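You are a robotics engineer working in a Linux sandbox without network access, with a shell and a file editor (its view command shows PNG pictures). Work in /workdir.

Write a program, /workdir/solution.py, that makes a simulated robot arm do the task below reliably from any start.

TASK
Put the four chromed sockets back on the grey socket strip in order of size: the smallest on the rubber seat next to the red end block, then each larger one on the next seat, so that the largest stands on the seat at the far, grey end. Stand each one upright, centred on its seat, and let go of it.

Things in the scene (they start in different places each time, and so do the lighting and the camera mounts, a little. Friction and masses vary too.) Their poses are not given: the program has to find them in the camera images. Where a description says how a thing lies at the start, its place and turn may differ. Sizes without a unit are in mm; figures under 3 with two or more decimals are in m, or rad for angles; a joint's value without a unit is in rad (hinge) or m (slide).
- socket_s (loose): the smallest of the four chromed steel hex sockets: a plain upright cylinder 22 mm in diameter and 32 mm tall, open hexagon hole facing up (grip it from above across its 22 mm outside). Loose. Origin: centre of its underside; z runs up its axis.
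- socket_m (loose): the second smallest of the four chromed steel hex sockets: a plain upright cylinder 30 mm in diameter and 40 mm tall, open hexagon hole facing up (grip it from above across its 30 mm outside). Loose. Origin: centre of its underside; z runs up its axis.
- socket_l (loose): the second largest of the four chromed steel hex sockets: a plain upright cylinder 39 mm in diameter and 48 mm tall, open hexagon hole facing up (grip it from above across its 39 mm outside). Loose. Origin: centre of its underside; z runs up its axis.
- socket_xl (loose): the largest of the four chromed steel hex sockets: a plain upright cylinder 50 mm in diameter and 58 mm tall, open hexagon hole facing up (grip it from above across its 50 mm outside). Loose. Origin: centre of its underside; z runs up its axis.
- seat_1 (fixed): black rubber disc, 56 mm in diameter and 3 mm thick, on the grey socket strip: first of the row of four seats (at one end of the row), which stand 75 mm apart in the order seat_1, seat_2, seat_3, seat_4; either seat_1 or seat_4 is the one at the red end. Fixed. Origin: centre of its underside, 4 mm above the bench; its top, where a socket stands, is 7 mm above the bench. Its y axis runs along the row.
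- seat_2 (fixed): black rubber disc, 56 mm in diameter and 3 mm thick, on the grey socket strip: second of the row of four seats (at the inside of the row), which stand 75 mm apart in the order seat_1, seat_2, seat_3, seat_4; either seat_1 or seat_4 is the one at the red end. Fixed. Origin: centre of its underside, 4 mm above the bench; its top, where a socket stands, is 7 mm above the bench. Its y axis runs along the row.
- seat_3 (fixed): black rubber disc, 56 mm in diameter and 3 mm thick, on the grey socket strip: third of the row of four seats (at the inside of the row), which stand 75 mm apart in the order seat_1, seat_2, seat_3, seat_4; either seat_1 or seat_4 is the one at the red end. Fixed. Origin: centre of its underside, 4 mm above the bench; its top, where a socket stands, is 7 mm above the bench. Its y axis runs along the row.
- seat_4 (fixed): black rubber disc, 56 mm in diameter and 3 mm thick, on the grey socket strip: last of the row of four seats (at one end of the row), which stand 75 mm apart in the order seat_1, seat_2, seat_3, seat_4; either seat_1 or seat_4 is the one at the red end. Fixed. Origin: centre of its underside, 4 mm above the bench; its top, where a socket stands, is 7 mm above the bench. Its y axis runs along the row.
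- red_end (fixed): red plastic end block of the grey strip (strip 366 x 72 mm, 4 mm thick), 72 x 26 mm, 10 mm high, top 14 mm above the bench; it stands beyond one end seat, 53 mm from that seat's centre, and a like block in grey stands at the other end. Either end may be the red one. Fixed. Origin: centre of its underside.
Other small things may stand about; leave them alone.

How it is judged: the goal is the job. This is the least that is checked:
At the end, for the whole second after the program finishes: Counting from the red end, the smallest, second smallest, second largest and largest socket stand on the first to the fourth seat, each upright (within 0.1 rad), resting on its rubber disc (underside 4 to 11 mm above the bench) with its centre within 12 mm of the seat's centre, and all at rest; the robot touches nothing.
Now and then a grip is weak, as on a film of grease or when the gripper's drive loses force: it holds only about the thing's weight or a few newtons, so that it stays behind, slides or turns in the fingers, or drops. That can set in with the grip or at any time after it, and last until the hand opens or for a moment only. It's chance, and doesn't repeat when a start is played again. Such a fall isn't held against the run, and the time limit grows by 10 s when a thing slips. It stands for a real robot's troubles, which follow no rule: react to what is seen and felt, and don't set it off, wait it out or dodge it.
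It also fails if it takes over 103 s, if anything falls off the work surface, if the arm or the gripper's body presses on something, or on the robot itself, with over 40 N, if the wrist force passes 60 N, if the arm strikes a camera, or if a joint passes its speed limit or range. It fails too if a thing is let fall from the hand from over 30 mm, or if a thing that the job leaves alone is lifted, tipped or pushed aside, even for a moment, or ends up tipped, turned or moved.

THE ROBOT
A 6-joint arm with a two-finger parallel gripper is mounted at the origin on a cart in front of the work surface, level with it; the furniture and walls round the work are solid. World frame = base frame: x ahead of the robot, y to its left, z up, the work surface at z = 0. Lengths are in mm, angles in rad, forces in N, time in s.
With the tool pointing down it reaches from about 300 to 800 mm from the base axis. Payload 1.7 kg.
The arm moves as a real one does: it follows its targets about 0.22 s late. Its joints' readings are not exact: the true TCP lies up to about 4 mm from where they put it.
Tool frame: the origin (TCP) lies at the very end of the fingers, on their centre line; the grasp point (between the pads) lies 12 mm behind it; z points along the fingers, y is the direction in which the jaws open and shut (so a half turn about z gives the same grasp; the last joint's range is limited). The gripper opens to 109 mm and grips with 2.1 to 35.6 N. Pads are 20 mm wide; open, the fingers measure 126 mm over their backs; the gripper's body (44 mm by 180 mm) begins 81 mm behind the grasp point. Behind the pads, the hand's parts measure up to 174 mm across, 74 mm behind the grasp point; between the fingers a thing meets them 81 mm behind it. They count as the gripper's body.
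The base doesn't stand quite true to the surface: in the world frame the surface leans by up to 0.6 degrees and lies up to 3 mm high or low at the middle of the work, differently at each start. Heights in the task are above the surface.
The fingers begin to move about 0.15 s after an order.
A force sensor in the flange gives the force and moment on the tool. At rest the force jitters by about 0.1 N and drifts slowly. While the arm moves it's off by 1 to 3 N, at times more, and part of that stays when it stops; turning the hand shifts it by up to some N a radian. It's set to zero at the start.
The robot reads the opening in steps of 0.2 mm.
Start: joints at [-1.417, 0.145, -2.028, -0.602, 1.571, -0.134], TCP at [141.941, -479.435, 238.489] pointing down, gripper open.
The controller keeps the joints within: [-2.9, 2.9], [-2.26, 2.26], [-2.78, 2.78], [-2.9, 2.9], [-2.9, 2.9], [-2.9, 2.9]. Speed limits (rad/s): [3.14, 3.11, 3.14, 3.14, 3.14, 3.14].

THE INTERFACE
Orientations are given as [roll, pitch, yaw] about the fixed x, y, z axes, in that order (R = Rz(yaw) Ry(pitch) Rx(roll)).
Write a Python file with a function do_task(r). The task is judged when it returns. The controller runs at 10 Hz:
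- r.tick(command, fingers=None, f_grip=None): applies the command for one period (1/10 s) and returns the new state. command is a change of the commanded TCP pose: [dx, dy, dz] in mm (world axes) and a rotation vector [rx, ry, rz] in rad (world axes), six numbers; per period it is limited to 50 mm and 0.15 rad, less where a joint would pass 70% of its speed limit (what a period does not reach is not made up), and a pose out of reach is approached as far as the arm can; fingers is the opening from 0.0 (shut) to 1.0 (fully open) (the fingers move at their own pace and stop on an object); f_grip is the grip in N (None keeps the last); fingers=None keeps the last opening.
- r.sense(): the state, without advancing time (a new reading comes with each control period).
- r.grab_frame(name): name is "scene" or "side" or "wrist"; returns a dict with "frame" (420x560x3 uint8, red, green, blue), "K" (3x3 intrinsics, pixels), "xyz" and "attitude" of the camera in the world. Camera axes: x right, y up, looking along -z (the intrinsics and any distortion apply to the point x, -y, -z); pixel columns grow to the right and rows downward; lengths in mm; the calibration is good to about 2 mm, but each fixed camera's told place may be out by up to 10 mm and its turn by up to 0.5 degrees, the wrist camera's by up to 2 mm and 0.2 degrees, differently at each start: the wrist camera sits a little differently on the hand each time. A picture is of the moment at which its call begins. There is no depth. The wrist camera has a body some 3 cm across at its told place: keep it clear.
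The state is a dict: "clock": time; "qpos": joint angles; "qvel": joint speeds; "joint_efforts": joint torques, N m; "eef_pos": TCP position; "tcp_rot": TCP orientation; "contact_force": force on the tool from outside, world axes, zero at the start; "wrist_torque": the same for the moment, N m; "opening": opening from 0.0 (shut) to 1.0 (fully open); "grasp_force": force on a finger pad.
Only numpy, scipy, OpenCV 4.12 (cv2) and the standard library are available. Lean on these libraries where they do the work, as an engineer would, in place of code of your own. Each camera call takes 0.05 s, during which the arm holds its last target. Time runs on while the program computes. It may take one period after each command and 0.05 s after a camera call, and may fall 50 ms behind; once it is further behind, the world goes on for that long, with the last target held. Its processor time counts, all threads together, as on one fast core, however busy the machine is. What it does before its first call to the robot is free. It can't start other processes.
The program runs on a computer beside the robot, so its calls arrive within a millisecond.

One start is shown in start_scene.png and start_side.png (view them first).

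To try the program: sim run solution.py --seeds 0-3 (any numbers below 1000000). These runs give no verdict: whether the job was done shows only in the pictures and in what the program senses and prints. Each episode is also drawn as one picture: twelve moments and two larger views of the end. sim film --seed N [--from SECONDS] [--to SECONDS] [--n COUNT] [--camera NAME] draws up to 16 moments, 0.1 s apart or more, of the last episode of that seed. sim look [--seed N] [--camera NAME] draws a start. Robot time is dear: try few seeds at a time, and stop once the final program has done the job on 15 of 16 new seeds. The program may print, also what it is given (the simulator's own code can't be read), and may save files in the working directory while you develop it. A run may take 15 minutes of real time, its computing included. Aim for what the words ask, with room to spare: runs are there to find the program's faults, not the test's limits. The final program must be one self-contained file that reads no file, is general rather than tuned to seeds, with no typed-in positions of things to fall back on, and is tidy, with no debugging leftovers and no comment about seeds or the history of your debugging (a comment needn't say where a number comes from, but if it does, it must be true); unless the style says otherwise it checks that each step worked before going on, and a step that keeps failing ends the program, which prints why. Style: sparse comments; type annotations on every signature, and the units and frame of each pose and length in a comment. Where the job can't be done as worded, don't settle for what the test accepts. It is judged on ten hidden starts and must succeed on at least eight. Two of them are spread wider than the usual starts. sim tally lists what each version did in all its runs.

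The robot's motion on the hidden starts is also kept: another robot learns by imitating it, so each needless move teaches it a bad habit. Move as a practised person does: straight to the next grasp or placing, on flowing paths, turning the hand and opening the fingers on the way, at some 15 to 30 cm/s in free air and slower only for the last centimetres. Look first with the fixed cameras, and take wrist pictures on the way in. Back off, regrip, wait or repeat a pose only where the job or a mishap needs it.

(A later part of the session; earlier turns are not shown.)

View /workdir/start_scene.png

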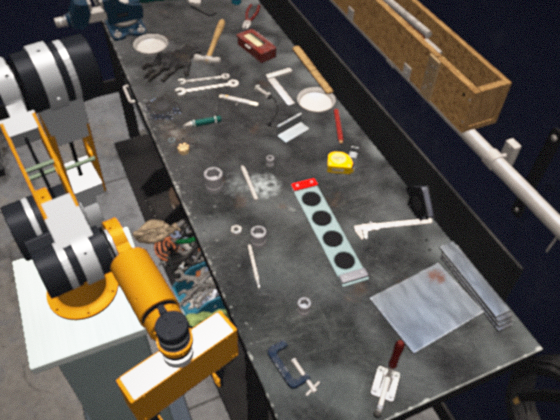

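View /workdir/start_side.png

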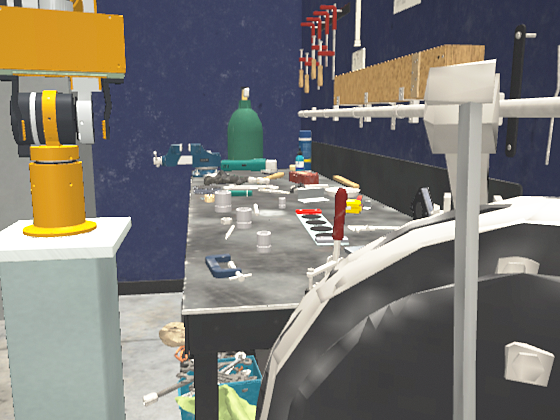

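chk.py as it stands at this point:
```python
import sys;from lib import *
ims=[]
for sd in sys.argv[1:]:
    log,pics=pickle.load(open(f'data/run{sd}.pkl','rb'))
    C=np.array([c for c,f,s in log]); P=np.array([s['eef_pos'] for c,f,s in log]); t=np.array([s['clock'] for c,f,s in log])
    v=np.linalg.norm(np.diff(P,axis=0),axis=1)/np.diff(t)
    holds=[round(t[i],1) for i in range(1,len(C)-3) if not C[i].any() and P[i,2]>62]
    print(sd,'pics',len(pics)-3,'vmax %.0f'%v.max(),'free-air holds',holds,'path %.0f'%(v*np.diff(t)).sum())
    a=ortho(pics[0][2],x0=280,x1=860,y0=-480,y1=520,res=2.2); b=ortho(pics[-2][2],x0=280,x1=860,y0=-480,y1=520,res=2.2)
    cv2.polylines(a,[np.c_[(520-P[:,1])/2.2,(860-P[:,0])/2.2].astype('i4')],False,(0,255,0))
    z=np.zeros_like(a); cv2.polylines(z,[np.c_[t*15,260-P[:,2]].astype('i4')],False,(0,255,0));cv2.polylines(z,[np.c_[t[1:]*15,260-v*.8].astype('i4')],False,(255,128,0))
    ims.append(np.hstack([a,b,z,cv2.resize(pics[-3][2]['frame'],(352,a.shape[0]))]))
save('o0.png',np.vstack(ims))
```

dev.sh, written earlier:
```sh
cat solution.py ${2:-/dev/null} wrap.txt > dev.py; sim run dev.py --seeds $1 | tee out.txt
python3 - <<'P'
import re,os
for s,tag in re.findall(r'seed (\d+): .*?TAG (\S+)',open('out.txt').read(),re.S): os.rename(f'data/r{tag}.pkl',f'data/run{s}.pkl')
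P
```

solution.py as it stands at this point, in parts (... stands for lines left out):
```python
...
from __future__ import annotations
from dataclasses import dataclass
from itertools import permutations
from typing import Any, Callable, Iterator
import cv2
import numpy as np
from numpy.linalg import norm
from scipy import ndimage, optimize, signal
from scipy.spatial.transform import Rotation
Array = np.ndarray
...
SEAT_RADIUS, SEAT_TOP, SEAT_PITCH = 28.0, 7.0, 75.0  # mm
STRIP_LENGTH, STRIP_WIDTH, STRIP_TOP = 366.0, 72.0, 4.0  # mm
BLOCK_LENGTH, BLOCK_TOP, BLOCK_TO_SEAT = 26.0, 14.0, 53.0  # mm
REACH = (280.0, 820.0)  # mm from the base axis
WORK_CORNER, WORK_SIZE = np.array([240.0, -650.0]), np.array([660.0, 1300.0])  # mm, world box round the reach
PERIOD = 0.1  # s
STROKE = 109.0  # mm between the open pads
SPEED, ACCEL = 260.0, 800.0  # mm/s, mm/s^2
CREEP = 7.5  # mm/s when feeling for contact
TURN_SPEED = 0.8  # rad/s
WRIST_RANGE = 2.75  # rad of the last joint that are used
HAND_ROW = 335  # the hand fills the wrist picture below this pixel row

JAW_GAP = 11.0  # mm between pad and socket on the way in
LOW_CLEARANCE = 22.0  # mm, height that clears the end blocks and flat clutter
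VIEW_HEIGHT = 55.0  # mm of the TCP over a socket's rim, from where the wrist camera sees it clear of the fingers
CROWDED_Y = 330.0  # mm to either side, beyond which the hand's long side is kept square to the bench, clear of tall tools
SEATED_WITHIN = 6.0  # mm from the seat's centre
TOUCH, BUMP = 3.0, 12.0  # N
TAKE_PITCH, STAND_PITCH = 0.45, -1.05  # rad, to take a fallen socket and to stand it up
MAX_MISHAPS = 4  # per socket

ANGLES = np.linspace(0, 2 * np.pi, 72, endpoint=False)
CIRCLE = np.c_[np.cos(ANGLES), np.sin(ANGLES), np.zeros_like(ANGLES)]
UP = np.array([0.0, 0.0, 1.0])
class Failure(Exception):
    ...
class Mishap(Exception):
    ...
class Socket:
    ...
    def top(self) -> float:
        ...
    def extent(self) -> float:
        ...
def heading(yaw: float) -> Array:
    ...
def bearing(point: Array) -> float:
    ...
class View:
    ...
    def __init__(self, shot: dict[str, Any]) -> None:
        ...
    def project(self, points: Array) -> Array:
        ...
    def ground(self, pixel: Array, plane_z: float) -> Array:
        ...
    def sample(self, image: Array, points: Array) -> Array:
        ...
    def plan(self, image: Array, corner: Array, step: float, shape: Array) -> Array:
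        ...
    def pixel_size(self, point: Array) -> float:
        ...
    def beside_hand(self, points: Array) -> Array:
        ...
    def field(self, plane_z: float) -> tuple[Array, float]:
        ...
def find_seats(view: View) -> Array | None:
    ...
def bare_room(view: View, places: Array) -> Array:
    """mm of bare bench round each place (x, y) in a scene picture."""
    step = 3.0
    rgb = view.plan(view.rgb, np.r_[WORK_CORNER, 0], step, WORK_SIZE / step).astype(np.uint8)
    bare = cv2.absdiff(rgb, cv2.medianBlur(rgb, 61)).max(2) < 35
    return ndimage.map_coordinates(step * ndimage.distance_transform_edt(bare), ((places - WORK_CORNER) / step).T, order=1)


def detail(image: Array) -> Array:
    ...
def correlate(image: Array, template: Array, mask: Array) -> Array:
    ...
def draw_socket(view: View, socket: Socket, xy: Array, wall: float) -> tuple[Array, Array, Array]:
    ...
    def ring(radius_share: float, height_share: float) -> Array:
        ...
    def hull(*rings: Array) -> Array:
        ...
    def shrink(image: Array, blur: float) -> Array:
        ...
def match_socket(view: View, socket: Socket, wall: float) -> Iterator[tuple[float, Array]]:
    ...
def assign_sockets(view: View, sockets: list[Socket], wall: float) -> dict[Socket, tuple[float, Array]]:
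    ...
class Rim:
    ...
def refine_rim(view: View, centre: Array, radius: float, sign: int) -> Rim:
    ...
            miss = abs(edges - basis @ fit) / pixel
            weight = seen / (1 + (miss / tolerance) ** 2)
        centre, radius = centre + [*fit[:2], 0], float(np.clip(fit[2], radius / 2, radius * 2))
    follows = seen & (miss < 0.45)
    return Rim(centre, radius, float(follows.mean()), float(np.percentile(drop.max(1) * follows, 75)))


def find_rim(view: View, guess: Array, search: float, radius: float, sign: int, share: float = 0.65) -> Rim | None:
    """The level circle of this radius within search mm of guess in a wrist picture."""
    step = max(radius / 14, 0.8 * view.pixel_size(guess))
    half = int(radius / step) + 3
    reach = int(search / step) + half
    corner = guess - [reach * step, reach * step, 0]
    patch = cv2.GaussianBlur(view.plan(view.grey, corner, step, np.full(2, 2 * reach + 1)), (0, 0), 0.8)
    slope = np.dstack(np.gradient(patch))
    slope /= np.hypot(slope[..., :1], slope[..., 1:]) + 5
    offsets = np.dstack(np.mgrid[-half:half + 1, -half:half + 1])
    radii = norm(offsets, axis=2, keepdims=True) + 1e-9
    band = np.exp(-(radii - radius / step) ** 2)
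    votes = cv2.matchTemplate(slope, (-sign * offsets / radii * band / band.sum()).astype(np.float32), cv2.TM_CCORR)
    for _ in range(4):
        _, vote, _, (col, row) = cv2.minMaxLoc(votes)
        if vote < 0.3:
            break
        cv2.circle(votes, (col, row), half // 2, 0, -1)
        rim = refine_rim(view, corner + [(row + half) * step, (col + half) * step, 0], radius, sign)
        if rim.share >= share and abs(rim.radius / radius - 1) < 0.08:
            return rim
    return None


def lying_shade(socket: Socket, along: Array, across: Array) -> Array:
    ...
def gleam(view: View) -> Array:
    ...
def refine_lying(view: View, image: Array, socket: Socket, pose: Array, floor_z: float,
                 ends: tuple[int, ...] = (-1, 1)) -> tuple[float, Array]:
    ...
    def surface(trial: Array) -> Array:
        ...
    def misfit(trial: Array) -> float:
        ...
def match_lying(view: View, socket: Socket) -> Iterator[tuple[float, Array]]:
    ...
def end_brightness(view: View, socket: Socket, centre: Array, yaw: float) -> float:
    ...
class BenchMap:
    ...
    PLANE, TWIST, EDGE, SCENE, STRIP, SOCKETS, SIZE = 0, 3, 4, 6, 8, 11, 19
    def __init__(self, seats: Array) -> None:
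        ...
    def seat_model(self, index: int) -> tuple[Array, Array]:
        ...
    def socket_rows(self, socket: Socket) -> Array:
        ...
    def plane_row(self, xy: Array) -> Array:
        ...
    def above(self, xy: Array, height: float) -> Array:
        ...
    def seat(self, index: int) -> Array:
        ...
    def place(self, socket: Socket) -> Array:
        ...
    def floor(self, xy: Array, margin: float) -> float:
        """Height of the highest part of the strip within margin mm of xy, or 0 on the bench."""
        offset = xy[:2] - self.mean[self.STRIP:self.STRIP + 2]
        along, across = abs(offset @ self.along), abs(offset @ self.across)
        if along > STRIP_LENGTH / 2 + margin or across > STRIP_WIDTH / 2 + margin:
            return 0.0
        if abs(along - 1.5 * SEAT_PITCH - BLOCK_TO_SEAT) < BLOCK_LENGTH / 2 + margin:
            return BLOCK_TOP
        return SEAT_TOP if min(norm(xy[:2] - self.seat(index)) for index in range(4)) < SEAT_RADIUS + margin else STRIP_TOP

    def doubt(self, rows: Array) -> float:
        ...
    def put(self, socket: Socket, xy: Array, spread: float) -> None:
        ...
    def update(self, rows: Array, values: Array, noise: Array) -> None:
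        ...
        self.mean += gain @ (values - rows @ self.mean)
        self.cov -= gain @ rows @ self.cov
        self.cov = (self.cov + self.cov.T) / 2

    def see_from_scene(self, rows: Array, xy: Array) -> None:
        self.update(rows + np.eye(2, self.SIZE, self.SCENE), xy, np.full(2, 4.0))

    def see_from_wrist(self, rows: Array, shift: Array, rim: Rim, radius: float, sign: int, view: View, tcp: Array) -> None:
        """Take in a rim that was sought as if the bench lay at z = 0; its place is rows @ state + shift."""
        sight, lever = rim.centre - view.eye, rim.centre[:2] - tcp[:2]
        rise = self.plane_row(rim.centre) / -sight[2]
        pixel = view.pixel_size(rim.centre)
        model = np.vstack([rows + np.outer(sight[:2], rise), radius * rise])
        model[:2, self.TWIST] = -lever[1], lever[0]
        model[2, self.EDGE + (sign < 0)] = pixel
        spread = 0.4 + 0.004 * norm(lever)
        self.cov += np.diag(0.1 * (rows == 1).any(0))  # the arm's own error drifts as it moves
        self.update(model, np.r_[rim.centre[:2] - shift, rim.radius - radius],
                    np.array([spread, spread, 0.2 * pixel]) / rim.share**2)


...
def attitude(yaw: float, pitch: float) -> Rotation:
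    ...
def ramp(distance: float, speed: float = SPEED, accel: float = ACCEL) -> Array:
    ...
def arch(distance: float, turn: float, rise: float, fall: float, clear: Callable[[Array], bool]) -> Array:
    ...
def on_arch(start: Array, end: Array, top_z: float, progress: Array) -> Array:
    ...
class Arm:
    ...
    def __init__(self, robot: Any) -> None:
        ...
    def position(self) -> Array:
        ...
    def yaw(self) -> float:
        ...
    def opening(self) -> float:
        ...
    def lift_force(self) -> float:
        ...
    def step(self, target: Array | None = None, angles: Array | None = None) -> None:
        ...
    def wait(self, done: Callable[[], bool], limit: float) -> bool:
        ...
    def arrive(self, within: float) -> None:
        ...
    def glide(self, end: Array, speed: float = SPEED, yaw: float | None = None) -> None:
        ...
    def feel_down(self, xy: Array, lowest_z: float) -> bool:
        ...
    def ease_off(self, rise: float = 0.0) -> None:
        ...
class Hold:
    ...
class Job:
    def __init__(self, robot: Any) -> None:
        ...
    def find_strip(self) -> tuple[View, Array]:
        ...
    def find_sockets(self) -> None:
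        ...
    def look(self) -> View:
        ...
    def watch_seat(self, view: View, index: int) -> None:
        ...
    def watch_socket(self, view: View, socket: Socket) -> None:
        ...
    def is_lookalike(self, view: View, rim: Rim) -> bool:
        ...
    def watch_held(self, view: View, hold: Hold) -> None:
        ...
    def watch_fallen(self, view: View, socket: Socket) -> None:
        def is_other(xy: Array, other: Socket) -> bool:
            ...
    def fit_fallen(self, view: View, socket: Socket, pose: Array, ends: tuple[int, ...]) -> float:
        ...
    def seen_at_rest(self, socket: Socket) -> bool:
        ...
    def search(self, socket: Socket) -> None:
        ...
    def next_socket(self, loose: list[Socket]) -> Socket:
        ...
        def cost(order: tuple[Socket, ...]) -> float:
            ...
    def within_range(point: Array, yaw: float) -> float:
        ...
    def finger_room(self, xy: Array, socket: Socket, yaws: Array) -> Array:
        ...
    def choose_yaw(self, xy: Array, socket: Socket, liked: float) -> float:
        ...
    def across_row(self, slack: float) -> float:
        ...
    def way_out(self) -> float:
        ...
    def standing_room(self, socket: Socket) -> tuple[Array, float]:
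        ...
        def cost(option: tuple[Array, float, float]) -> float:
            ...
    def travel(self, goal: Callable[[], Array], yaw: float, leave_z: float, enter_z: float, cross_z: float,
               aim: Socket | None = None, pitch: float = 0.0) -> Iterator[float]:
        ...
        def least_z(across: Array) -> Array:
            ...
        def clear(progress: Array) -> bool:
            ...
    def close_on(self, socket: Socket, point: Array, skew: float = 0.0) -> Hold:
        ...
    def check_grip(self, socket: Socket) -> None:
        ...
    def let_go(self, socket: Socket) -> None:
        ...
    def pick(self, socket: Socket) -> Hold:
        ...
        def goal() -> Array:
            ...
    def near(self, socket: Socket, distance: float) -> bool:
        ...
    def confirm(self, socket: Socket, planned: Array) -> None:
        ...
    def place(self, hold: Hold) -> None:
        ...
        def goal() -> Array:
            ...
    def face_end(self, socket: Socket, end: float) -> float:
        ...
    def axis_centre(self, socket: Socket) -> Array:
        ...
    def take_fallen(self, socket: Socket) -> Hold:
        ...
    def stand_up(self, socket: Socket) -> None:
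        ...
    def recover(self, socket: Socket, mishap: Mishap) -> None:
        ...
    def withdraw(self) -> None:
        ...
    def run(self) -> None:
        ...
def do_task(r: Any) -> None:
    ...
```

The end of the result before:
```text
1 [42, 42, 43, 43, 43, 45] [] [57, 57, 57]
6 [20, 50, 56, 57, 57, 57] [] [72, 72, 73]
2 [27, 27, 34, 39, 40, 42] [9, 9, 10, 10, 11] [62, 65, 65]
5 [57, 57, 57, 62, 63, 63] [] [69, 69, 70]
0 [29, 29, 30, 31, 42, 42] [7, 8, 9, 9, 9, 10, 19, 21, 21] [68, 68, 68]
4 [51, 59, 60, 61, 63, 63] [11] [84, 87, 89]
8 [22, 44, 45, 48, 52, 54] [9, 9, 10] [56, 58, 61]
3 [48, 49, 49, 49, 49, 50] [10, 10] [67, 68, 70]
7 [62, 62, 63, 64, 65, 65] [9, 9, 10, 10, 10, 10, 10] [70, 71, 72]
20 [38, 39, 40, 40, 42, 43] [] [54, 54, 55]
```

```bash
cd /workdir; sed -i 's/if rim.share >= share and abs(rim.radius/if rim.share >= share and rim.sharpness > 16 and abs(rim.radius/' solution.py; awk 'length>120{print FNR": "length}' solution.py; wc -l solution.py; sed -n '/^class Job/,$p' solution.py
```

```text
39: 122
170: 123
409: 123
431: 124
786: 127
829: 122
1027 solution.py
class Job:
    def __init__(self, robot: Any) -> None:
        self.robot = robot
        self.arm = Arm(robot)
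        self.sockets = [Socket(0, "socket_s", 11.0, 32.0, 17.0, 12.0), Socket(1, "socket_m", 15.0, 40.0, 19.0, 12.0),
                        Socket(2, "socket_l", 19.5, 48.0, 24.0, 14.0), Socket(3, "socket_xl", 25.0, 58.0, 32.0, 17.0)]
        self.hold: Hold | None = None
        self.strip_sighted = False
        self.overview, seats = self.find_strip()
        self.map = BenchMap(seats)
        self.find_sockets()
        self.bench_points = np.linspace([[self.map.place(socket)] for socket in self.sockets], seats, 25).reshape(-1, 2)

    # ---- seeing

    def find_strip(self) -> tuple[View, Array]:
        for _ in range(3):
            shots = [self.robot.grab_frame("scene") for _ in range(2)]
            view = View({**shots[0], "frame": np.mean([shot["frame"] for shot in shots], 0)})
            seats = find_seats(view)
            if seats is not None:
                return view, seats
        raise Failure("the scene camera does not show the strip")

    def find_sockets(self) -> None:
        """Map the sockets from the scene picture, trying brighter walls where the light calls for it."""
        best: dict[Socket, tuple[float, Array]] = {}
        for wall in (0.3, 0.6, 0.9):
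            found = assign_sockets(self.overview, self.sockets, wall)
            best = max(best, found, key=lambda matches: sum(score for score, _ in matches.values()))
            if sum(score > 0.75 for score, _ in best.values()) == len(self.sockets):
                break
        for socket in self.sockets:
            if socket in best:
                score, xy = best[socket]
                self.map.see_from_scene(self.map.socket_rows(socket), xy)
                socket.located = score > 0.7
            else:
                self.map.put(socket, self.map.seat(socket.index), 100.0)

    def look(self) -> View:
        """Take a wrist picture and refine the map with the rims in it."""
        view = View(self.robot.grab_frame("wrist"))
        for socket in self.sockets:
            if not socket.seated:
                self.watch_seat(view, socket.index)
        for socket in self.sockets:
            if self.hold and socket is self.hold.socket:
                self.watch_held(view, self.hold)
            elif socket.lying is None and (not socket.seated or (self.strip_sighted and not socket.sighted)):
                self.watch_socket(view, socket)
        return view

    def watch_seat(self, view: View, index: int) -> None:
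        guess, (rows, shift) = np.r_[self.map.seat(index), SEAT_TOP], self.map.seat_model(index)
        if view.beside_hand(guess) and (rim := find_rim(view, guess, self.map.doubt(rows), SEAT_RADIUS, -1)):
            self.map.see_from_wrist(rows, shift, rim, SEAT_RADIUS, -1, view, self.arm.position)
            self.strip_sighted = True

    def watch_socket(self, view: View, socket: Socket) -> None:
        guess, rows = np.r_[self.map.place(socket), socket.top], self.map.socket_rows(socket)
        share = 0.55 if socket.mishaps else 0.65
        rim = find_rim(view, guess, self.map.doubt(rows), socket.radius, 1, share) if view.beside_hand(guess) else None
        if not rim and not socket.located:
            rim = find_rim(view, *view.field(socket.top), socket.radius, 1, share + 0.15)
        if not rim or self.is_lookalike(view, rim):
            return
        if socket.mishaps or not socket.located:
            # It may stand askew on an edge, so its rim says nothing about the bench or the cameras.
            socket.floor = self.map.floor(rim.centre, socket.radius / 2)
            top_z = self.map.above(rim.centre, socket.top)[2]
            self.map.put(socket, view.ground(view.project(rim.centre), top_z), 3.0)
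        else:
            self.map.see_from_wrist(rows, np.zeros(2), rim, socket.radius, 1, view, self.arm.position)
        socket.located = socket.sighted = True
        socket.off_centre = float(norm(self.map.place(socket) - self.map.seat(socket.index)))
        socket.seated = socket.off_centre < SEATED_WITHIN

    def is_lookalike(self, view: View, rim: Rim) -> bool:
        """Whether a rim is a mark on a coloured thing, or the held socket, which seems larger for being nearer."""
        around = np.median(view.sample(view.rgb, (rim.centre + 1.15 * rim.radius * CIRCLE)[None])[0], 0)
        at_hand = view.ground(view.project(rim.centre), self.arm.position[2] + 20) - self.arm.position
        return bool(np.ptp(around) > 70 or (self.hold and norm(at_hand[:2]) < 20))

    def watch_held(self, view: View, hold: Hold) -> None:
        """Measure how far the held socket has sunk, from where its rim lies in the camera's slanted view."""
        top = self.arm.position + attitude(*self.arm.angles).apply(hold.offset)
        for sunk in (hold.slid, hold.slid + 12):
            if rim := find_rim(view, top - sunk * UP, 7, hold.socket.radius, 1, 0.5):
                sight, level = rim.centre - view.eye, (top - view.eye)[:2]
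                slid = top[2] - view.eye[2] - sight[2] * (level @ level) / (sight[:2] @ level)
                hold.slid = min(slid, 25.0) if slid > 3 else 0.0
                return

    def watch_fallen(self, view: View, socket: Socket) -> None:
        def is_other(xy: Array, other: Socket) -> bool:
            place = self.map.place(other)
            top = view.ground(view.project(np.r_[place, other.top]), 2 * socket.radius)[:2]
            return min(norm(xy - place), norm(xy - top)) < other.radius + 0.5 * socket.radius

        others = [other for other in self.sockets if other is not socket and other.located]
        matches = [(score + 0.06 * (self.map.floor(pose, socket.radius) > 0), pose)  # the pale strip lowers the score
                   for score, pose in match_lying(view, socket)
                   if self.map.floor(pose, 0.0) < BLOCK_TOP and not any(is_other(pose[:2], other) for other in others)]
        score, pose = max(matches, key=lambda match: match[0], default=(0.0, None))
        if score > 0.83:
            self.fit_fallen(view, socket, pose, (-1, 1))

    def fit_fallen(self, view: View, socket: Socket, pose: Array, ends: tuple[int, ...]) -> float:
        socket.floor = self.map.floor(pose[:2], 0.0)
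        score, pose = refine_lying(view, gleam(view), socket, pose, self.map.above(pose[:2], socket.floor)[2], ends)
        self.map.put(socket, pose[:2], 3.0)
        socket.lying, socket.located, socket.sighted = float(pose[2]), True, True
        return score

    def seen_at_rest(self, socket: Socket) -> bool:
        """Whether two wrist pictures in a row show the socket, standing or lying, in the same place."""
        before = None
        for _ in range(10):
            socket.lying, socket.located, socket.sighted, socket.seated = None, False, False, False
            view = self.look()
            if not socket.sighted:
                self.watch_fallen(view, socket)
            if not socket.sighted:
                break
            if before is not None and norm(self.map.place(socket) - before) < 1.5:
                return True
            before = self.map.place(socket)
            self.arm.step()
        return False

    def search(self, socket: Socket) -> None:
        """Look for a socket over its last place, then from higher up, then all over the work area."""
        last = self.map.place(socket)
        sweep = [np.mean(REACH) * heading(turn)[:2] for turn in (-0.45, 0.1, 0.65)]
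        sweep = sweep if last[1] < 0 else sweep[::-1]
        behind = last - 70 * heading(self.arm.yaw)[:2]
        for xy, height in [(last, socket.height + VIEW_HEIGHT), (behind, 200.0)] + [(xy, 220.0) for xy in sweep]:
            point = np.r_[xy * np.clip(norm(xy), REACH[0] + 80, REACH[1] - 80) / norm(xy), height]
            leave_z = self.way_out()
            for _ in self.travel(lambda: point, self.within_range(point, self.arm.yaw), leave_z, 0.0, height):
                if self.arm.position[2] > 70:
                    self.arm.jaws = STROKE
            self.arm.arrive(6.0)
            if self.seen_at_rest(socket):
                return
        raise Failure(f"{socket.name} is nowhere to be seen")

    # ---- planning

    def next_socket(self, loose: list[Socket]) -> Socket:
        """The first of the order with the shortest, lowest carries. Unseen and fallen sockets come last."""
        # A held socket hides the seats ahead of it, so the strip must have been seen before this end seat is filled.
        blind = max(self.sockets, key=lambda socket: self.map.seat(socket.index) @ heading(self.across_row(0))[:2])

        def cost(order: tuple[Socket, ...]) -> float:
            places = {socket: self.map.place(socket) for socket in self.sockets if socket.located or socket in order}
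            here, total = self.arm.target[:2], 600.0 * (order[0] is blind and not self.strip_sighted)
            for rank, socket in enumerate(order):
                start, seat = places.pop(socket), self.map.seat(socket.index)
                line = np.linspace(start, seat, 20)
                gaps = {other: norm(line - xy, axis=1) - other.extent - socket.radius for other, xy in places.items()}
                total += norm(start - here) + norm(seat - start)
                total += 4 * max([other.height for other, gap in gaps.items() if gap.min() < 20], default=0)
                total += 1e5 * any(gap[-1] < 3 and other.located for other, gap in gaps.items())
                total += 1e3 * (4 - rank) * (not socket.located or socket.lying is not None)
                here = places[socket] = seat
            return total

        return min(permutations(loose), key=cost)[0]

    @staticmethod
    def within_range(point: Array, yaw: float) -> float:
        return float(np.clip(yaw, bearing(point) - WRIST_RANGE, bearing(point) + WRIST_RANGE))

    def finger_room(self, xy: Array, socket: Socket, yaws: Array) -> Array:
        """mm between the other sockets and the open fingers round a socket at xy, for each yaw."""
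        room = np.full(len(yaws), np.inf)
        for other in self.sockets:
            if other is not socket and other.located:
                dx, dy = self.map.place(other) - xy[:2]
                across = abs(dx * np.sin(yaws) - dy * np.cos(yaws)) - (socket.radius + JAW_GAP + 18)
                along = abs(dx * np.cos(yaws) + dy * np.sin(yaws)) - 12
                room = np.minimum(room, np.hypot(np.maximum(across, 0), np.maximum(along, 0)) - other.extent)
        return room

    def choose_yaw(self, xy: Array, socket: Socket, liked: float) -> float:
        """The yaw nearest to liked at which the open fingers round a socket at xy have room."""
        yaws = np.r_[bearing(xy) + np.linspace(-WRIST_RANGE, WRIST_RANGE, 111), self.within_range(xy, liked)]
        cost = abs(yaws - liked) + 0.3 * np.maximum(12 - self.finger_room(xy, socket, yaws), 0)
        return float(yaws[cost.argmin()])

    def across_row(self, slack: float) -> float:
        """The yaw nearest the present one at which the jaws open across the strip, give or take slack."""
        yaw = bearing(self.map.along)
        yaw += np.pi * np.round((self.arm.yaw - yaw) / np.pi)
        return float(np.clip(self.arm.yaw, yaw - slack, yaw + slack))

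    def way_out(self) -> float:
        """The world z to which the empty hand rises before it moves sideways."""
        here = self.arm.target[:2]
        tops = [socket.top + 6 for socket in self.sockets if norm(self.map.place(socket) - here) < 45]
        return float(self.map.above(here, max(tops, default=0) + 20 * abs(self.arm.angles[1]))[2])

    def standing_room(self, socket: Socket) -> tuple[Array, float]:
        """A bare place (x, y) near a fallen socket to stand it on, and a yaw at which the leaning hand fits there."""
        room = bare_room(self.overview, self.bench_points + self.map.mean[BenchMap.SCENE:BenchMap.SCENE + 2])
        others = np.array([self.map.place(other) for other in self.sockets if other is not socket])

        def cost(option: tuple[Array, float, float]) -> float:
            xy, bare, yaw = option
            lean, sideways = -heading(yaw)[:2], heading(yaw + np.pi / 2)[:2]
            crowded = (abs((others - xy) @ lean - 65) < 135) & (abs((others - xy) @ sideways) < 125)
            stretch = max(abs((xy + 200 * lean)[1]) - CROWDED_Y, 0) + max(abs(norm(xy) - 520) - 90, 0)
            return (norm(xy - self.map.place(socket)) + 100 * abs(yaw - self.arm.yaw) + 10 * stretch
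                    + 50 * max(socket.radius + 35 - bare, 0) + 3000 * crowded.sum())

        options = [(xy, bare, bearing(xy) + side * np.pi / 2) for xy, bare in zip(self.bench_points, room) for side in (-1, 1)]
        xy, _, yaw = min(options, key=cost)
        return xy, yaw

    # ---- moving

    def travel(self, goal: Callable[[], Array], yaw: float, leave_z: float, enter_z: float, cross_z: float,
               aim: Socket | None = None, pitch: float = 0.0) -> Iterator[float]:
        """Arch over to goal(), which may be refined on the way; yields the mm still to cross after each period.

        The TCP goes straight up to leave_z, crosses at cross_z or as much higher as the sockets other than aim
        need, and comes straight down from enter_z.
        """
        arm, start, end = self.arm, self.arm.target, goal()
        angles, turn = arm.angles, np.array([yaw, pitch]) - arm.angles
        held = self.hold.socket if self.hold else None
        hang = held.grip_height if held else 0.0
        girth = 14 + (held.radius if held else max(arm.opening / 2, aim.radius + JAW_GAP if aim else 0))
        others = [other for other in self.sockets if other is not held and other is not aim]
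        peaks = np.array([self.map.above(self.map.place(other), other.top + 10 + hang) for other in others])
        widths = np.array([other.extent + girth + (4 if other.sighted else 14) if other.located else np.inf
                           for other in others])
        distance = norm((end - start)[:2])
        sweep = max(distance, 40 * norm(turn))

        def least_z(across: Array) -> Array:
            xy = start[:2] + np.outer(across, (end - start)[:2])
            over = np.where(norm(xy[:, None] - peaks[:, :2], axis=2) < widths, peaks[:, 2], 0).max(1)
            over = np.maximum(over, np.where(across < 0.5, leave_z, enter_z))
            return np.where(sweep * np.minimum(across, 1 - across) < 3, -np.inf, over)

        def clear(progress: Array) -> bool:
            return bool((on_arch(start, end, top_z, progress)[:, 2] >= least_z(progress[:, 0])).all())

        top_z = max(least_z(np.linspace(0, 1, 60)).max() + 8, cross_z, start[2], end[2])
        raised = 0.0
        for progress in arch(distance, norm(turn), top_z - start[2], top_z - end[2], clear):
            end = end + np.clip(0.6 * (goal() - end), -6, 6)
            raised += 0.6 * ((self.hold.slid if self.hold else 0) - raised)
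            arm.step(on_arch(start, end, top_z, progress) + raised * UP, angles + progress[0] * turn)
            yield float(norm((arm.position - end)[:2]))

    def close_on(self, socket: Socket, point: Array, skew: float = 0.0) -> Hold:
        """Grip a socket that lies skew rad askew between the pads and check its width; point (world) is then followed."""
        arm = self.arm
        arm.jaws, arm.grip = 0.0, socket.grip_force
        arm.wait(lambda: arm.state["grasp_force"] > 0.6 * arm.grip, 0.9)
        if not arm.wait(lambda: -2.5 < arm.opening - 2 * socket.radius < 2.5 + 30 * skew, 0.3):
            width = arm.opening
            self.let_go(socket)
            raise Mishap(f"the jaws shut to {width:.0f} mm")
        self.hold = Hold(socket, arm.position, attitude(*arm.angles).inv().apply(point - arm.position) * [1, 0, 1])
        return self.hold

    def check_grip(self, socket: Socket) -> None:
        if self.arm.opening < 2 * socket.radius - 4:
            raise Mishap("it slipped from the fingers")

    def let_go(self, socket: Socket) -> None:
        arm = self.arm
        width = min(max(arm.opening, 2 * socket.radius), STROKE - 14)
        arm.jaws = width + 14
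        arm.ease_off()
        if not arm.wait(lambda: arm.opening > width + 3, 1.5):
            raise Failure("the jaws do not open")
        self.hold, socket.sighted = None, False
        self.map.put(socket, arm.position, 2.0)

    def pick(self, socket: Socket) -> Hold:
        arm = self.arm

        def goal() -> Array:
            return self.map.above(self.map.place(socket), socket.floor + socket.grip_height)

        leave_z, planned = self.way_out(), goal()
        rim_z = planned[2] + socket.height - socket.grip_height
        liked = self.across_row(0.25)
        if abs(planned[1]) > CROWDED_Y:
            square = np.copysign(np.pi / 2, liked)
            liked = np.clip(liked, square - 0.1, square + 0.1)
        yaw = self.choose_yaw(planned, socket, liked)
        socket.sighted, since = False, 4
        for left in self.travel(goal, yaw, leave_z, rim_z + 14, rim_z + VIEW_HEIGHT, socket):
            since += 1
            if arm.position[2] > leave_z - 6:
                arm.jaws = 2 * (socket.radius + JAW_GAP)
                unchecked = any(other.seated and not other.sighted and self.near(other, 120) for other in self.sockets)
                nearing = left < 150 and arm.target[2] > rim_z + 10
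                if (unchecked and since > 3) or (nearing and since > 1 + socket.sighted):
                    self.look()
                    since = 0
            if left < 10 and arm.lift_force > np.median(arm.forces[-7:]) + BUMP:
                raise Mishap("the fingers met something on the way down")
            sinking = arm.target[2] < arm.position[2] - 3
            if sinking and arm.target[2] < rim_z + 30:
                self.confirm(socket, planned)
        arm.arrive(9.0)
        return self.close_on(socket, self.map.above(self.map.place(socket), socket.top))

    def near(self, socket: Socket, distance: float) -> bool:
        return bool(norm(self.map.place(socket) - self.arm.position[:2]) < distance)

    def confirm(self, socket: Socket, planned: Array) -> None:
        """Make sure, before the fingers come down, that the wrist camera has seen the socket between them."""
        for _ in range(3):
            if not socket.sighted:
                self.arm.step()
                self.look()
        if not socket.sighted or norm(self.map.place(socket) - planned[:2]) > 35:
            raise Mishap("it is not where it was expected")

    def place(self, hold: Hold) -> None:
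        arm, socket = self.arm, hold.socket

        def goal() -> Array:
            hang = hold.taken_at[2] - self.map.above(hold.taken_at, socket.floor)[2]
            return self.map.above(self.map.seat(socket.index), SEAT_TOP + hang + 2)

        yaw = self.choose_yaw(goal(), socket, self.across_row(0.35))
        leave_z = arm.target[2] + max(LOW_CLEARANCE, socket.height - socket.grip_height) - 2
        enter_z = goal()[2] + LOW_CLEARANCE - SEAT_TOP - 4
        since = 0
        for left in self.travel(goal, yaw, leave_z, enter_z, enter_z + 12):
            since += 1
            self.check_grip(socket)
            if since > (2 if left < 120 else 4) and arm.target[2] > enter_z:
                self.look()
                since = 0
            if left < 5 and arm.lift_force > np.median(arm.forces[-7:]) + BUMP:
                break
        # A socket that slides up in a weak grip gives no felt touch, but below this z it is down all the same.
        arm.feel_down(goal()[:2], goal()[2] - 9)
        self.check_grip(socket)
        self.let_go(socket)
        socket.seated, socket.floor = True, SEAT_TOP

    def face_end(self, socket: Socket, end: float) -> float:
        """Lean the hand over the end of a lying socket that faces the yaw end, and return that end's brightness."""
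        arm, place = self.arm, self.map.place(socket)
        yaw = self.within_range(place, end)
        hover = self.map.above(place, socket.floor) - (2 * socket.radius + 45) * attitude(yaw, TAKE_PITCH).apply(UP)
        for _ in self.travel(lambda: hover, yaw, self.way_out(), hover[2], hover[2], socket, TAKE_PITCH):
            if arm.position[2] > socket.top + 10:
                arm.jaws = 2 * socket.radius + 40
        arm.arrive(3.0)
        view = View(self.robot.grab_frame("wrist"))
        score = self.fit_fallen(view, socket, np.r_[place, end], (-1,))
        if score < 0.6 or norm(self.map.place(socket) - place) > 12:
            raise Mishap("it does not lie where it was seen")
        return end_brightness(view, socket, self.axis_centre(socket), socket.lying)

    def axis_centre(self, socket: Socket) -> Array:
        """The world point in the middle of a lying socket."""
        return self.map.above(self.map.place(socket), socket.floor + socket.radius)

    def take_fallen(self, socket: Socket) -> Hold:
        """Grip a lying socket with the hand leaning towards its open end."""
        arm, place = self.arm, self.map.place(socket)
        ends = bearing(place) + (socket.lying - bearing(place) + np.array([0, np.pi]) + np.pi) % (2 * np.pi) - np.pi
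        if self.finger_room(place, socket, ends)[0] < -8:
            raise Failure(f"{socket.name} lies too close to another socket to be gripped")
        near, far = sorted(ends, key=lambda yaw: abs(yaw - arm.yaw))
        brightness = self.face_end(socket, near)
        if brightness < 0.93 and self.face_end(socket, far) < brightness:
            self.face_end(socket, near)
        centre = self.axis_centre(socket)
        yaw = self.within_range(place, socket.lying)
        skew = abs(yaw - socket.lying)
        arm.jaws = 2 * socket.radius + 14 + 30 * skew
        xy = centre + 0.05 * socket.height * heading(yaw)
        fingers = [xy + side * (arm.jaws / 2 + 4) * heading(yaw + np.pi / 2) for side in (-1, 1)]
        height = max(socket.floor + socket.radius - 9, 7 + max(self.map.floor(finger, 11.0) for finger in fingers))
        grasp = self.map.above(xy, height)
        arm.glide(grasp + 3 * UP, 0.4 * SPEED, yaw)
        if arm.feel_down(grasp[:2], grasp[2] + 0.5):
            arm.ease_off(1.0)
        arm.arrive(3.0)
        return self.close_on(socket, centre, skew)

    def stand_up(self, socket: Socket) -> None:
        """Take a fallen socket, swing the hand over so that it hangs upright, and set it on the bare bench."""
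        arm, hold = self.arm, self.take_fallen(socket)
        spare = 6 + socket.radius * abs(arm.yaw - socket.lying)
        xy, yaw = self.standing_room(socket)
        rest = self.map.above(xy, socket.height / 2) - attitude(yaw, STAND_PITCH).apply(hold.offset)
        # The turn comes before the lean: a hand that leans towards the base folds the arm onto itself.
        for goal, pitch in ((np.r_[rest[:2], 80.0], 0.0), (rest + spare * UP, STAND_PITCH)):
            for _ in self.travel(lambda: goal, yaw, 55.0, 60.0, 80.0, pitch=pitch):
                self.check_grip(socket)
        arm.feel_down(rest[:2], rest[2] - 6)
        self.check_grip(socket)
        self.let_go(socket)
        socket.lying, socket.floor = None, 0.0
        self.map.put(socket, xy, 5.0)
        self.search(socket)

    def recover(self, socket: Socket, mishap: Mishap) -> None:
        print(f"{socket.name}: {mishap}")
        socket.mishaps += 1
        if self.hold:
            self.hold = None
            self.map.put(socket, self.arm.position, 15.0)
        self.arm.ease_off(8.0)
        for other in self.sockets:
            if norm(self.map.place(other) - self.map.place(socket)) < 100:
                other.sighted = False
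        if socket.mishaps > MAX_MISHAPS:
            raise Failure(f"{socket.name} went wrong {socket.mishaps} times")
        self.search(socket)

    def withdraw(self) -> None:
        self.arm.glide(self.arm.target + 65 * UP)
        self.arm.step()
        self.look()

    def run(self) -> None:
        attempts = dict.fromkeys(self.sockets, 0)
        while pending := [socket for socket in self.sockets if not (socket.seated and socket.sighted)]:
            loose = [socket for socket in pending if not socket.seated]
            socket = self.next_socket(loose) if loose else pending[0]
            attempts[socket] += 1
            if attempts[socket] > 2 * MAX_MISHAPS:
                raise Failure(f"{socket.name} does not stay on its seat")
            try:
                if socket.seated:
                    self.search(socket)
                elif socket.lying is not None:
                    self.stand_up(socket)
                else:
                    self.place(self.pick(socket))
                    if len(loose) == 1:
                        self.withdraw()
            except Mishap as mishap:
                self.recover(socket, mishap)
        print("all four sockets seen on their seats, mm off centre:", [round(s.off_centre, 1) for s in self.sockets])


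def do_task(r: Any) -> None:
    try:
        Job(r).run()
    except Failure as failure:
        print(f"stopped: {failure}")
```

```bash
cd /workdir; python3 - <<'E'
s=open('solution.py').read()
def rep(a,b):
    global s
    assert s.count(a)==1,(s.count(a),a); s=s.replace(a,b)
rep("CROWDED_Y = 330.0  # mm to either side, beyond which the hand's long side is kept square to the bench, clear of tall tools","CROWDED_Y = 330.0  # mm to either side, beyond which tall tools may stand")
rep("        if abs(planned[1]) > CROWDED_Y:\n","        if abs(planned[1]) > CROWDED_Y:  # keep the hand's long side from reaching further out\n")
rep('''    return ndimage.map_coordinates(step * ndimage.distance_transform_edt(bare), ((places - WORK_CORNER) / step).T, order=1)''',
'''    room = step * ndimage.distance_transform_edt(bare)
    return ndimage.map_coordinates(room, ((places - WORK_CORNER) / step).T, order=1)''')
rep('''        return SEAT_TOP if min(norm(xy[:2] - self.seat(index)) for index in range(4)) < SEAT_RADIUS + margin else STRIP_TOP''',
'''        to_seat = min(norm(xy[:2] - self.seat(index)) for index in range(4))
        return SEAT_TOP if to_seat < SEAT_RADIUS + margin else STRIP_TOP''')
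rep("radius: float, sign: int, view: View, tcp: Array) -> None:","radius: float, sign: int,\n                       view: View, tcp: Array) -> None:")
rep("side * np.pi / 2) for xy, bare in zip","side * np.pi / 2)\n                   for xy, bare in zip")
rep('"""Grip a socket that lies skew rad askew between the pads and check its width; point (world) is then followed."""','"""Grip a socket that is skew rad askew and check its width; its point (world) is followed from then on."""')
rep('''        socket.floor = self.map.floor(pose[:2], 0.0)
''','''        """Map a lying socket near pose (x, y, yaw of the axis) and return how well it fits."""
        socket.floor = self.map.floor(pose[:2], 0.0)
''')
open('solution.py','w').write(s)
E
awk 'length>120{print FNR": "length}' solution.py
cat > slide.txt <<'E'

_place=Job.place
def _pl(self,hold):
    if hold.socket.index!=3 or hold.socket.mishaps: return _place(self,hold)
    arm=self.arm; st=arm.step; n=[0]
    def step(*a):
        n[0]+=1; arm.grip=2.1 if n[0] in(4,) else 17; st(*a)
    arm.step=step
    try: _place(self,hold)
    finally: del arm.step; print('SLID',hold.slid)
Job.place=_pl
E
bash dev.sh 117,133,151,144 slide.txt; sed 's/_done=set()/_done={0,1}/; s/f=_r.uniform(.1,.85)/f=.56/' drop.txt > drop2.txt; bash dev.sh 13,10 drop2.txt; python3 chk.py 117 133 151 144 13 10
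```

View /workdir/o0.png

```text
seed 117: ran (30.63 s, 0.98 s of it while the program computed)
  peaks (forces smoothed over 0.04 s; joint_speed as a share of its limit): {'wrist_N': 14.31, 'joint_speed': 0.25}
  printed:
    SLID 8.475329613000468
    socket_s: it is not where it was expected
    all four sockets seen on their seats, mm off centre: [0.6, 0.2, 0.4, 1.4]
    TAG 76.915
seed 133: ran (29.31 s, 0.91 s of it while the program computed)
  peaks (forces smoothed over 0.04 s; joint_speed as a share of its limit): {'wrist_N': 22.6, 'joint_speed': 0.27}
  printed:
    SLID 0.0
    all four sockets seen on their seats, mm off centre: [0.8, 0.4, 0.4, 0.1]
    TAG 84.038
seed 151: ran (33.97 s, 0.87 s of it while the program computed)
  peaks (forces smoothed over 0.04 s; joint_speed as a share of its limit): {'wrist_N': 17.24, 'joint_speed': 0.22}
  printed:
    socket_m: it slipped from the fingers
    socket_xl: it is not where it was expected
    all four sockets seen on their seats, mm off centre: [0.3, 0.3, 0.4, 1.0]
    TAG 105.871
seed 144: ran (31.67 s, 0.97 s of it while the program computed)
  peaks (forces smoothed over 0.04 s; joint_speed as a share of its limit): {'wrist_N': 8.31, 'joint_speed': 0.26}
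  printed:
    SLID 3.855274711967951
    socket_m: it is not where it was expected
    all four sockets seen on their seats, mm off centre: [0.4, 2.1, 1.3, 0.5]
    TAG 107.126
seed 117 drawn, picture: /workdir/pics/film_51_117.png
seed 133 drawn, picture: /workdir/pics/film_51_133.png
seed 144 drawn, picture: /workdir/pics/film_51_144.png
seed 151 drawn, picture: /workdir/pics/film_51_151.png
4 run
seed 13: ran (50.96 s, 0.46 s of it while the program computed)
  peaks (forces smoothed over 0.04 s; joint_speed as a share of its limit): {'wrist_N': 8.98, 'joint_speed': 0.32}
  printed:
    DROP 2 0.56 t 5.0 [ 599. -196.   58.]
    socket_l: it slipped from the fingers
    DROP 3 0.56 t 23.6 [ 574. -123.   64.]
    socket_xl: it slipped from the fingers
    all four sockets seen on their seats, mm off centre: [1.4, 1.2, 1.3, 3.8]
    TAG 106.820
seed 10: ran (41.78 s, 0.47 s of it while the program computed)
  peaks (forces smoothed over 0.04 s; joint_speed as a share of its limit): {'wrist_N': 9.9, 'joint_speed': 0.26}
  printed:
    DROP 2 0.56 t 4.9 [562. -65.  57.]
    socket_l: it slipped from the fingers
    DROP 3 0.56 t 14.7 [584.  77.  66.]
    socket_xl: it slipped from the fingers
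    all four sockets seen on their seats, mm off centre: [1.4, 1.5, 1.5, 1.6]
    TAG 91.154
seed 10 drawn, picture: /workdir/pics/film_53_10.png
seed 13 drawn, picture: /workdir/pics/film_53_13.png
2 run
117 pics 44 vmax 287 free-air holds [np.float64(21.2), np.float64(22.1), np.float64(23.3), np.float64(23.4)] path 3002
133 pics 41 vmax 298 free-air holds [np.float64(26.0), np.float64(26.4), np.float64(26.6)] path 2946
151 pics 49 vmax 300 free-air holds [np.float64(18.2), np.float64(18.4), np.float64(25.2), np.float64(25.3), np.float64(25.5), np.float64(26.1), np.float64(26.2), np.float64(26.4)] path 3383
144 pics 45 vmax 297 free-air holds [np.float64(22.2), np.float64(22.3), np.float64(22.5), np.float64(23.1), np.float64(24.2), np.float64(24.4)] path 3268
13 pics 55 vmax 287 free-air holds [np.float64(6.1), np.float64(6.2), np.float64(6.5), np.float64(24.9), np.float64(25.9), np.float64(26.0), np.float64(33.0), np.float64(33.1), np.float64(33.2), np.float64(37.7), np.float64(43.1), np.float64(43.2), np.float64(48.4)] path 4872
10 pics 53 vmax 300 free-air holds [np.float64(6.2), np.float64(7.2), np.float64(7.3), np.float64(9.1), np.float64(9.2), np.float64(11.0), np.float64(11.1), np.float64(11.3), np.float64(15.9), np.float64(16.0), np.float64(16.1)] path 4659
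```

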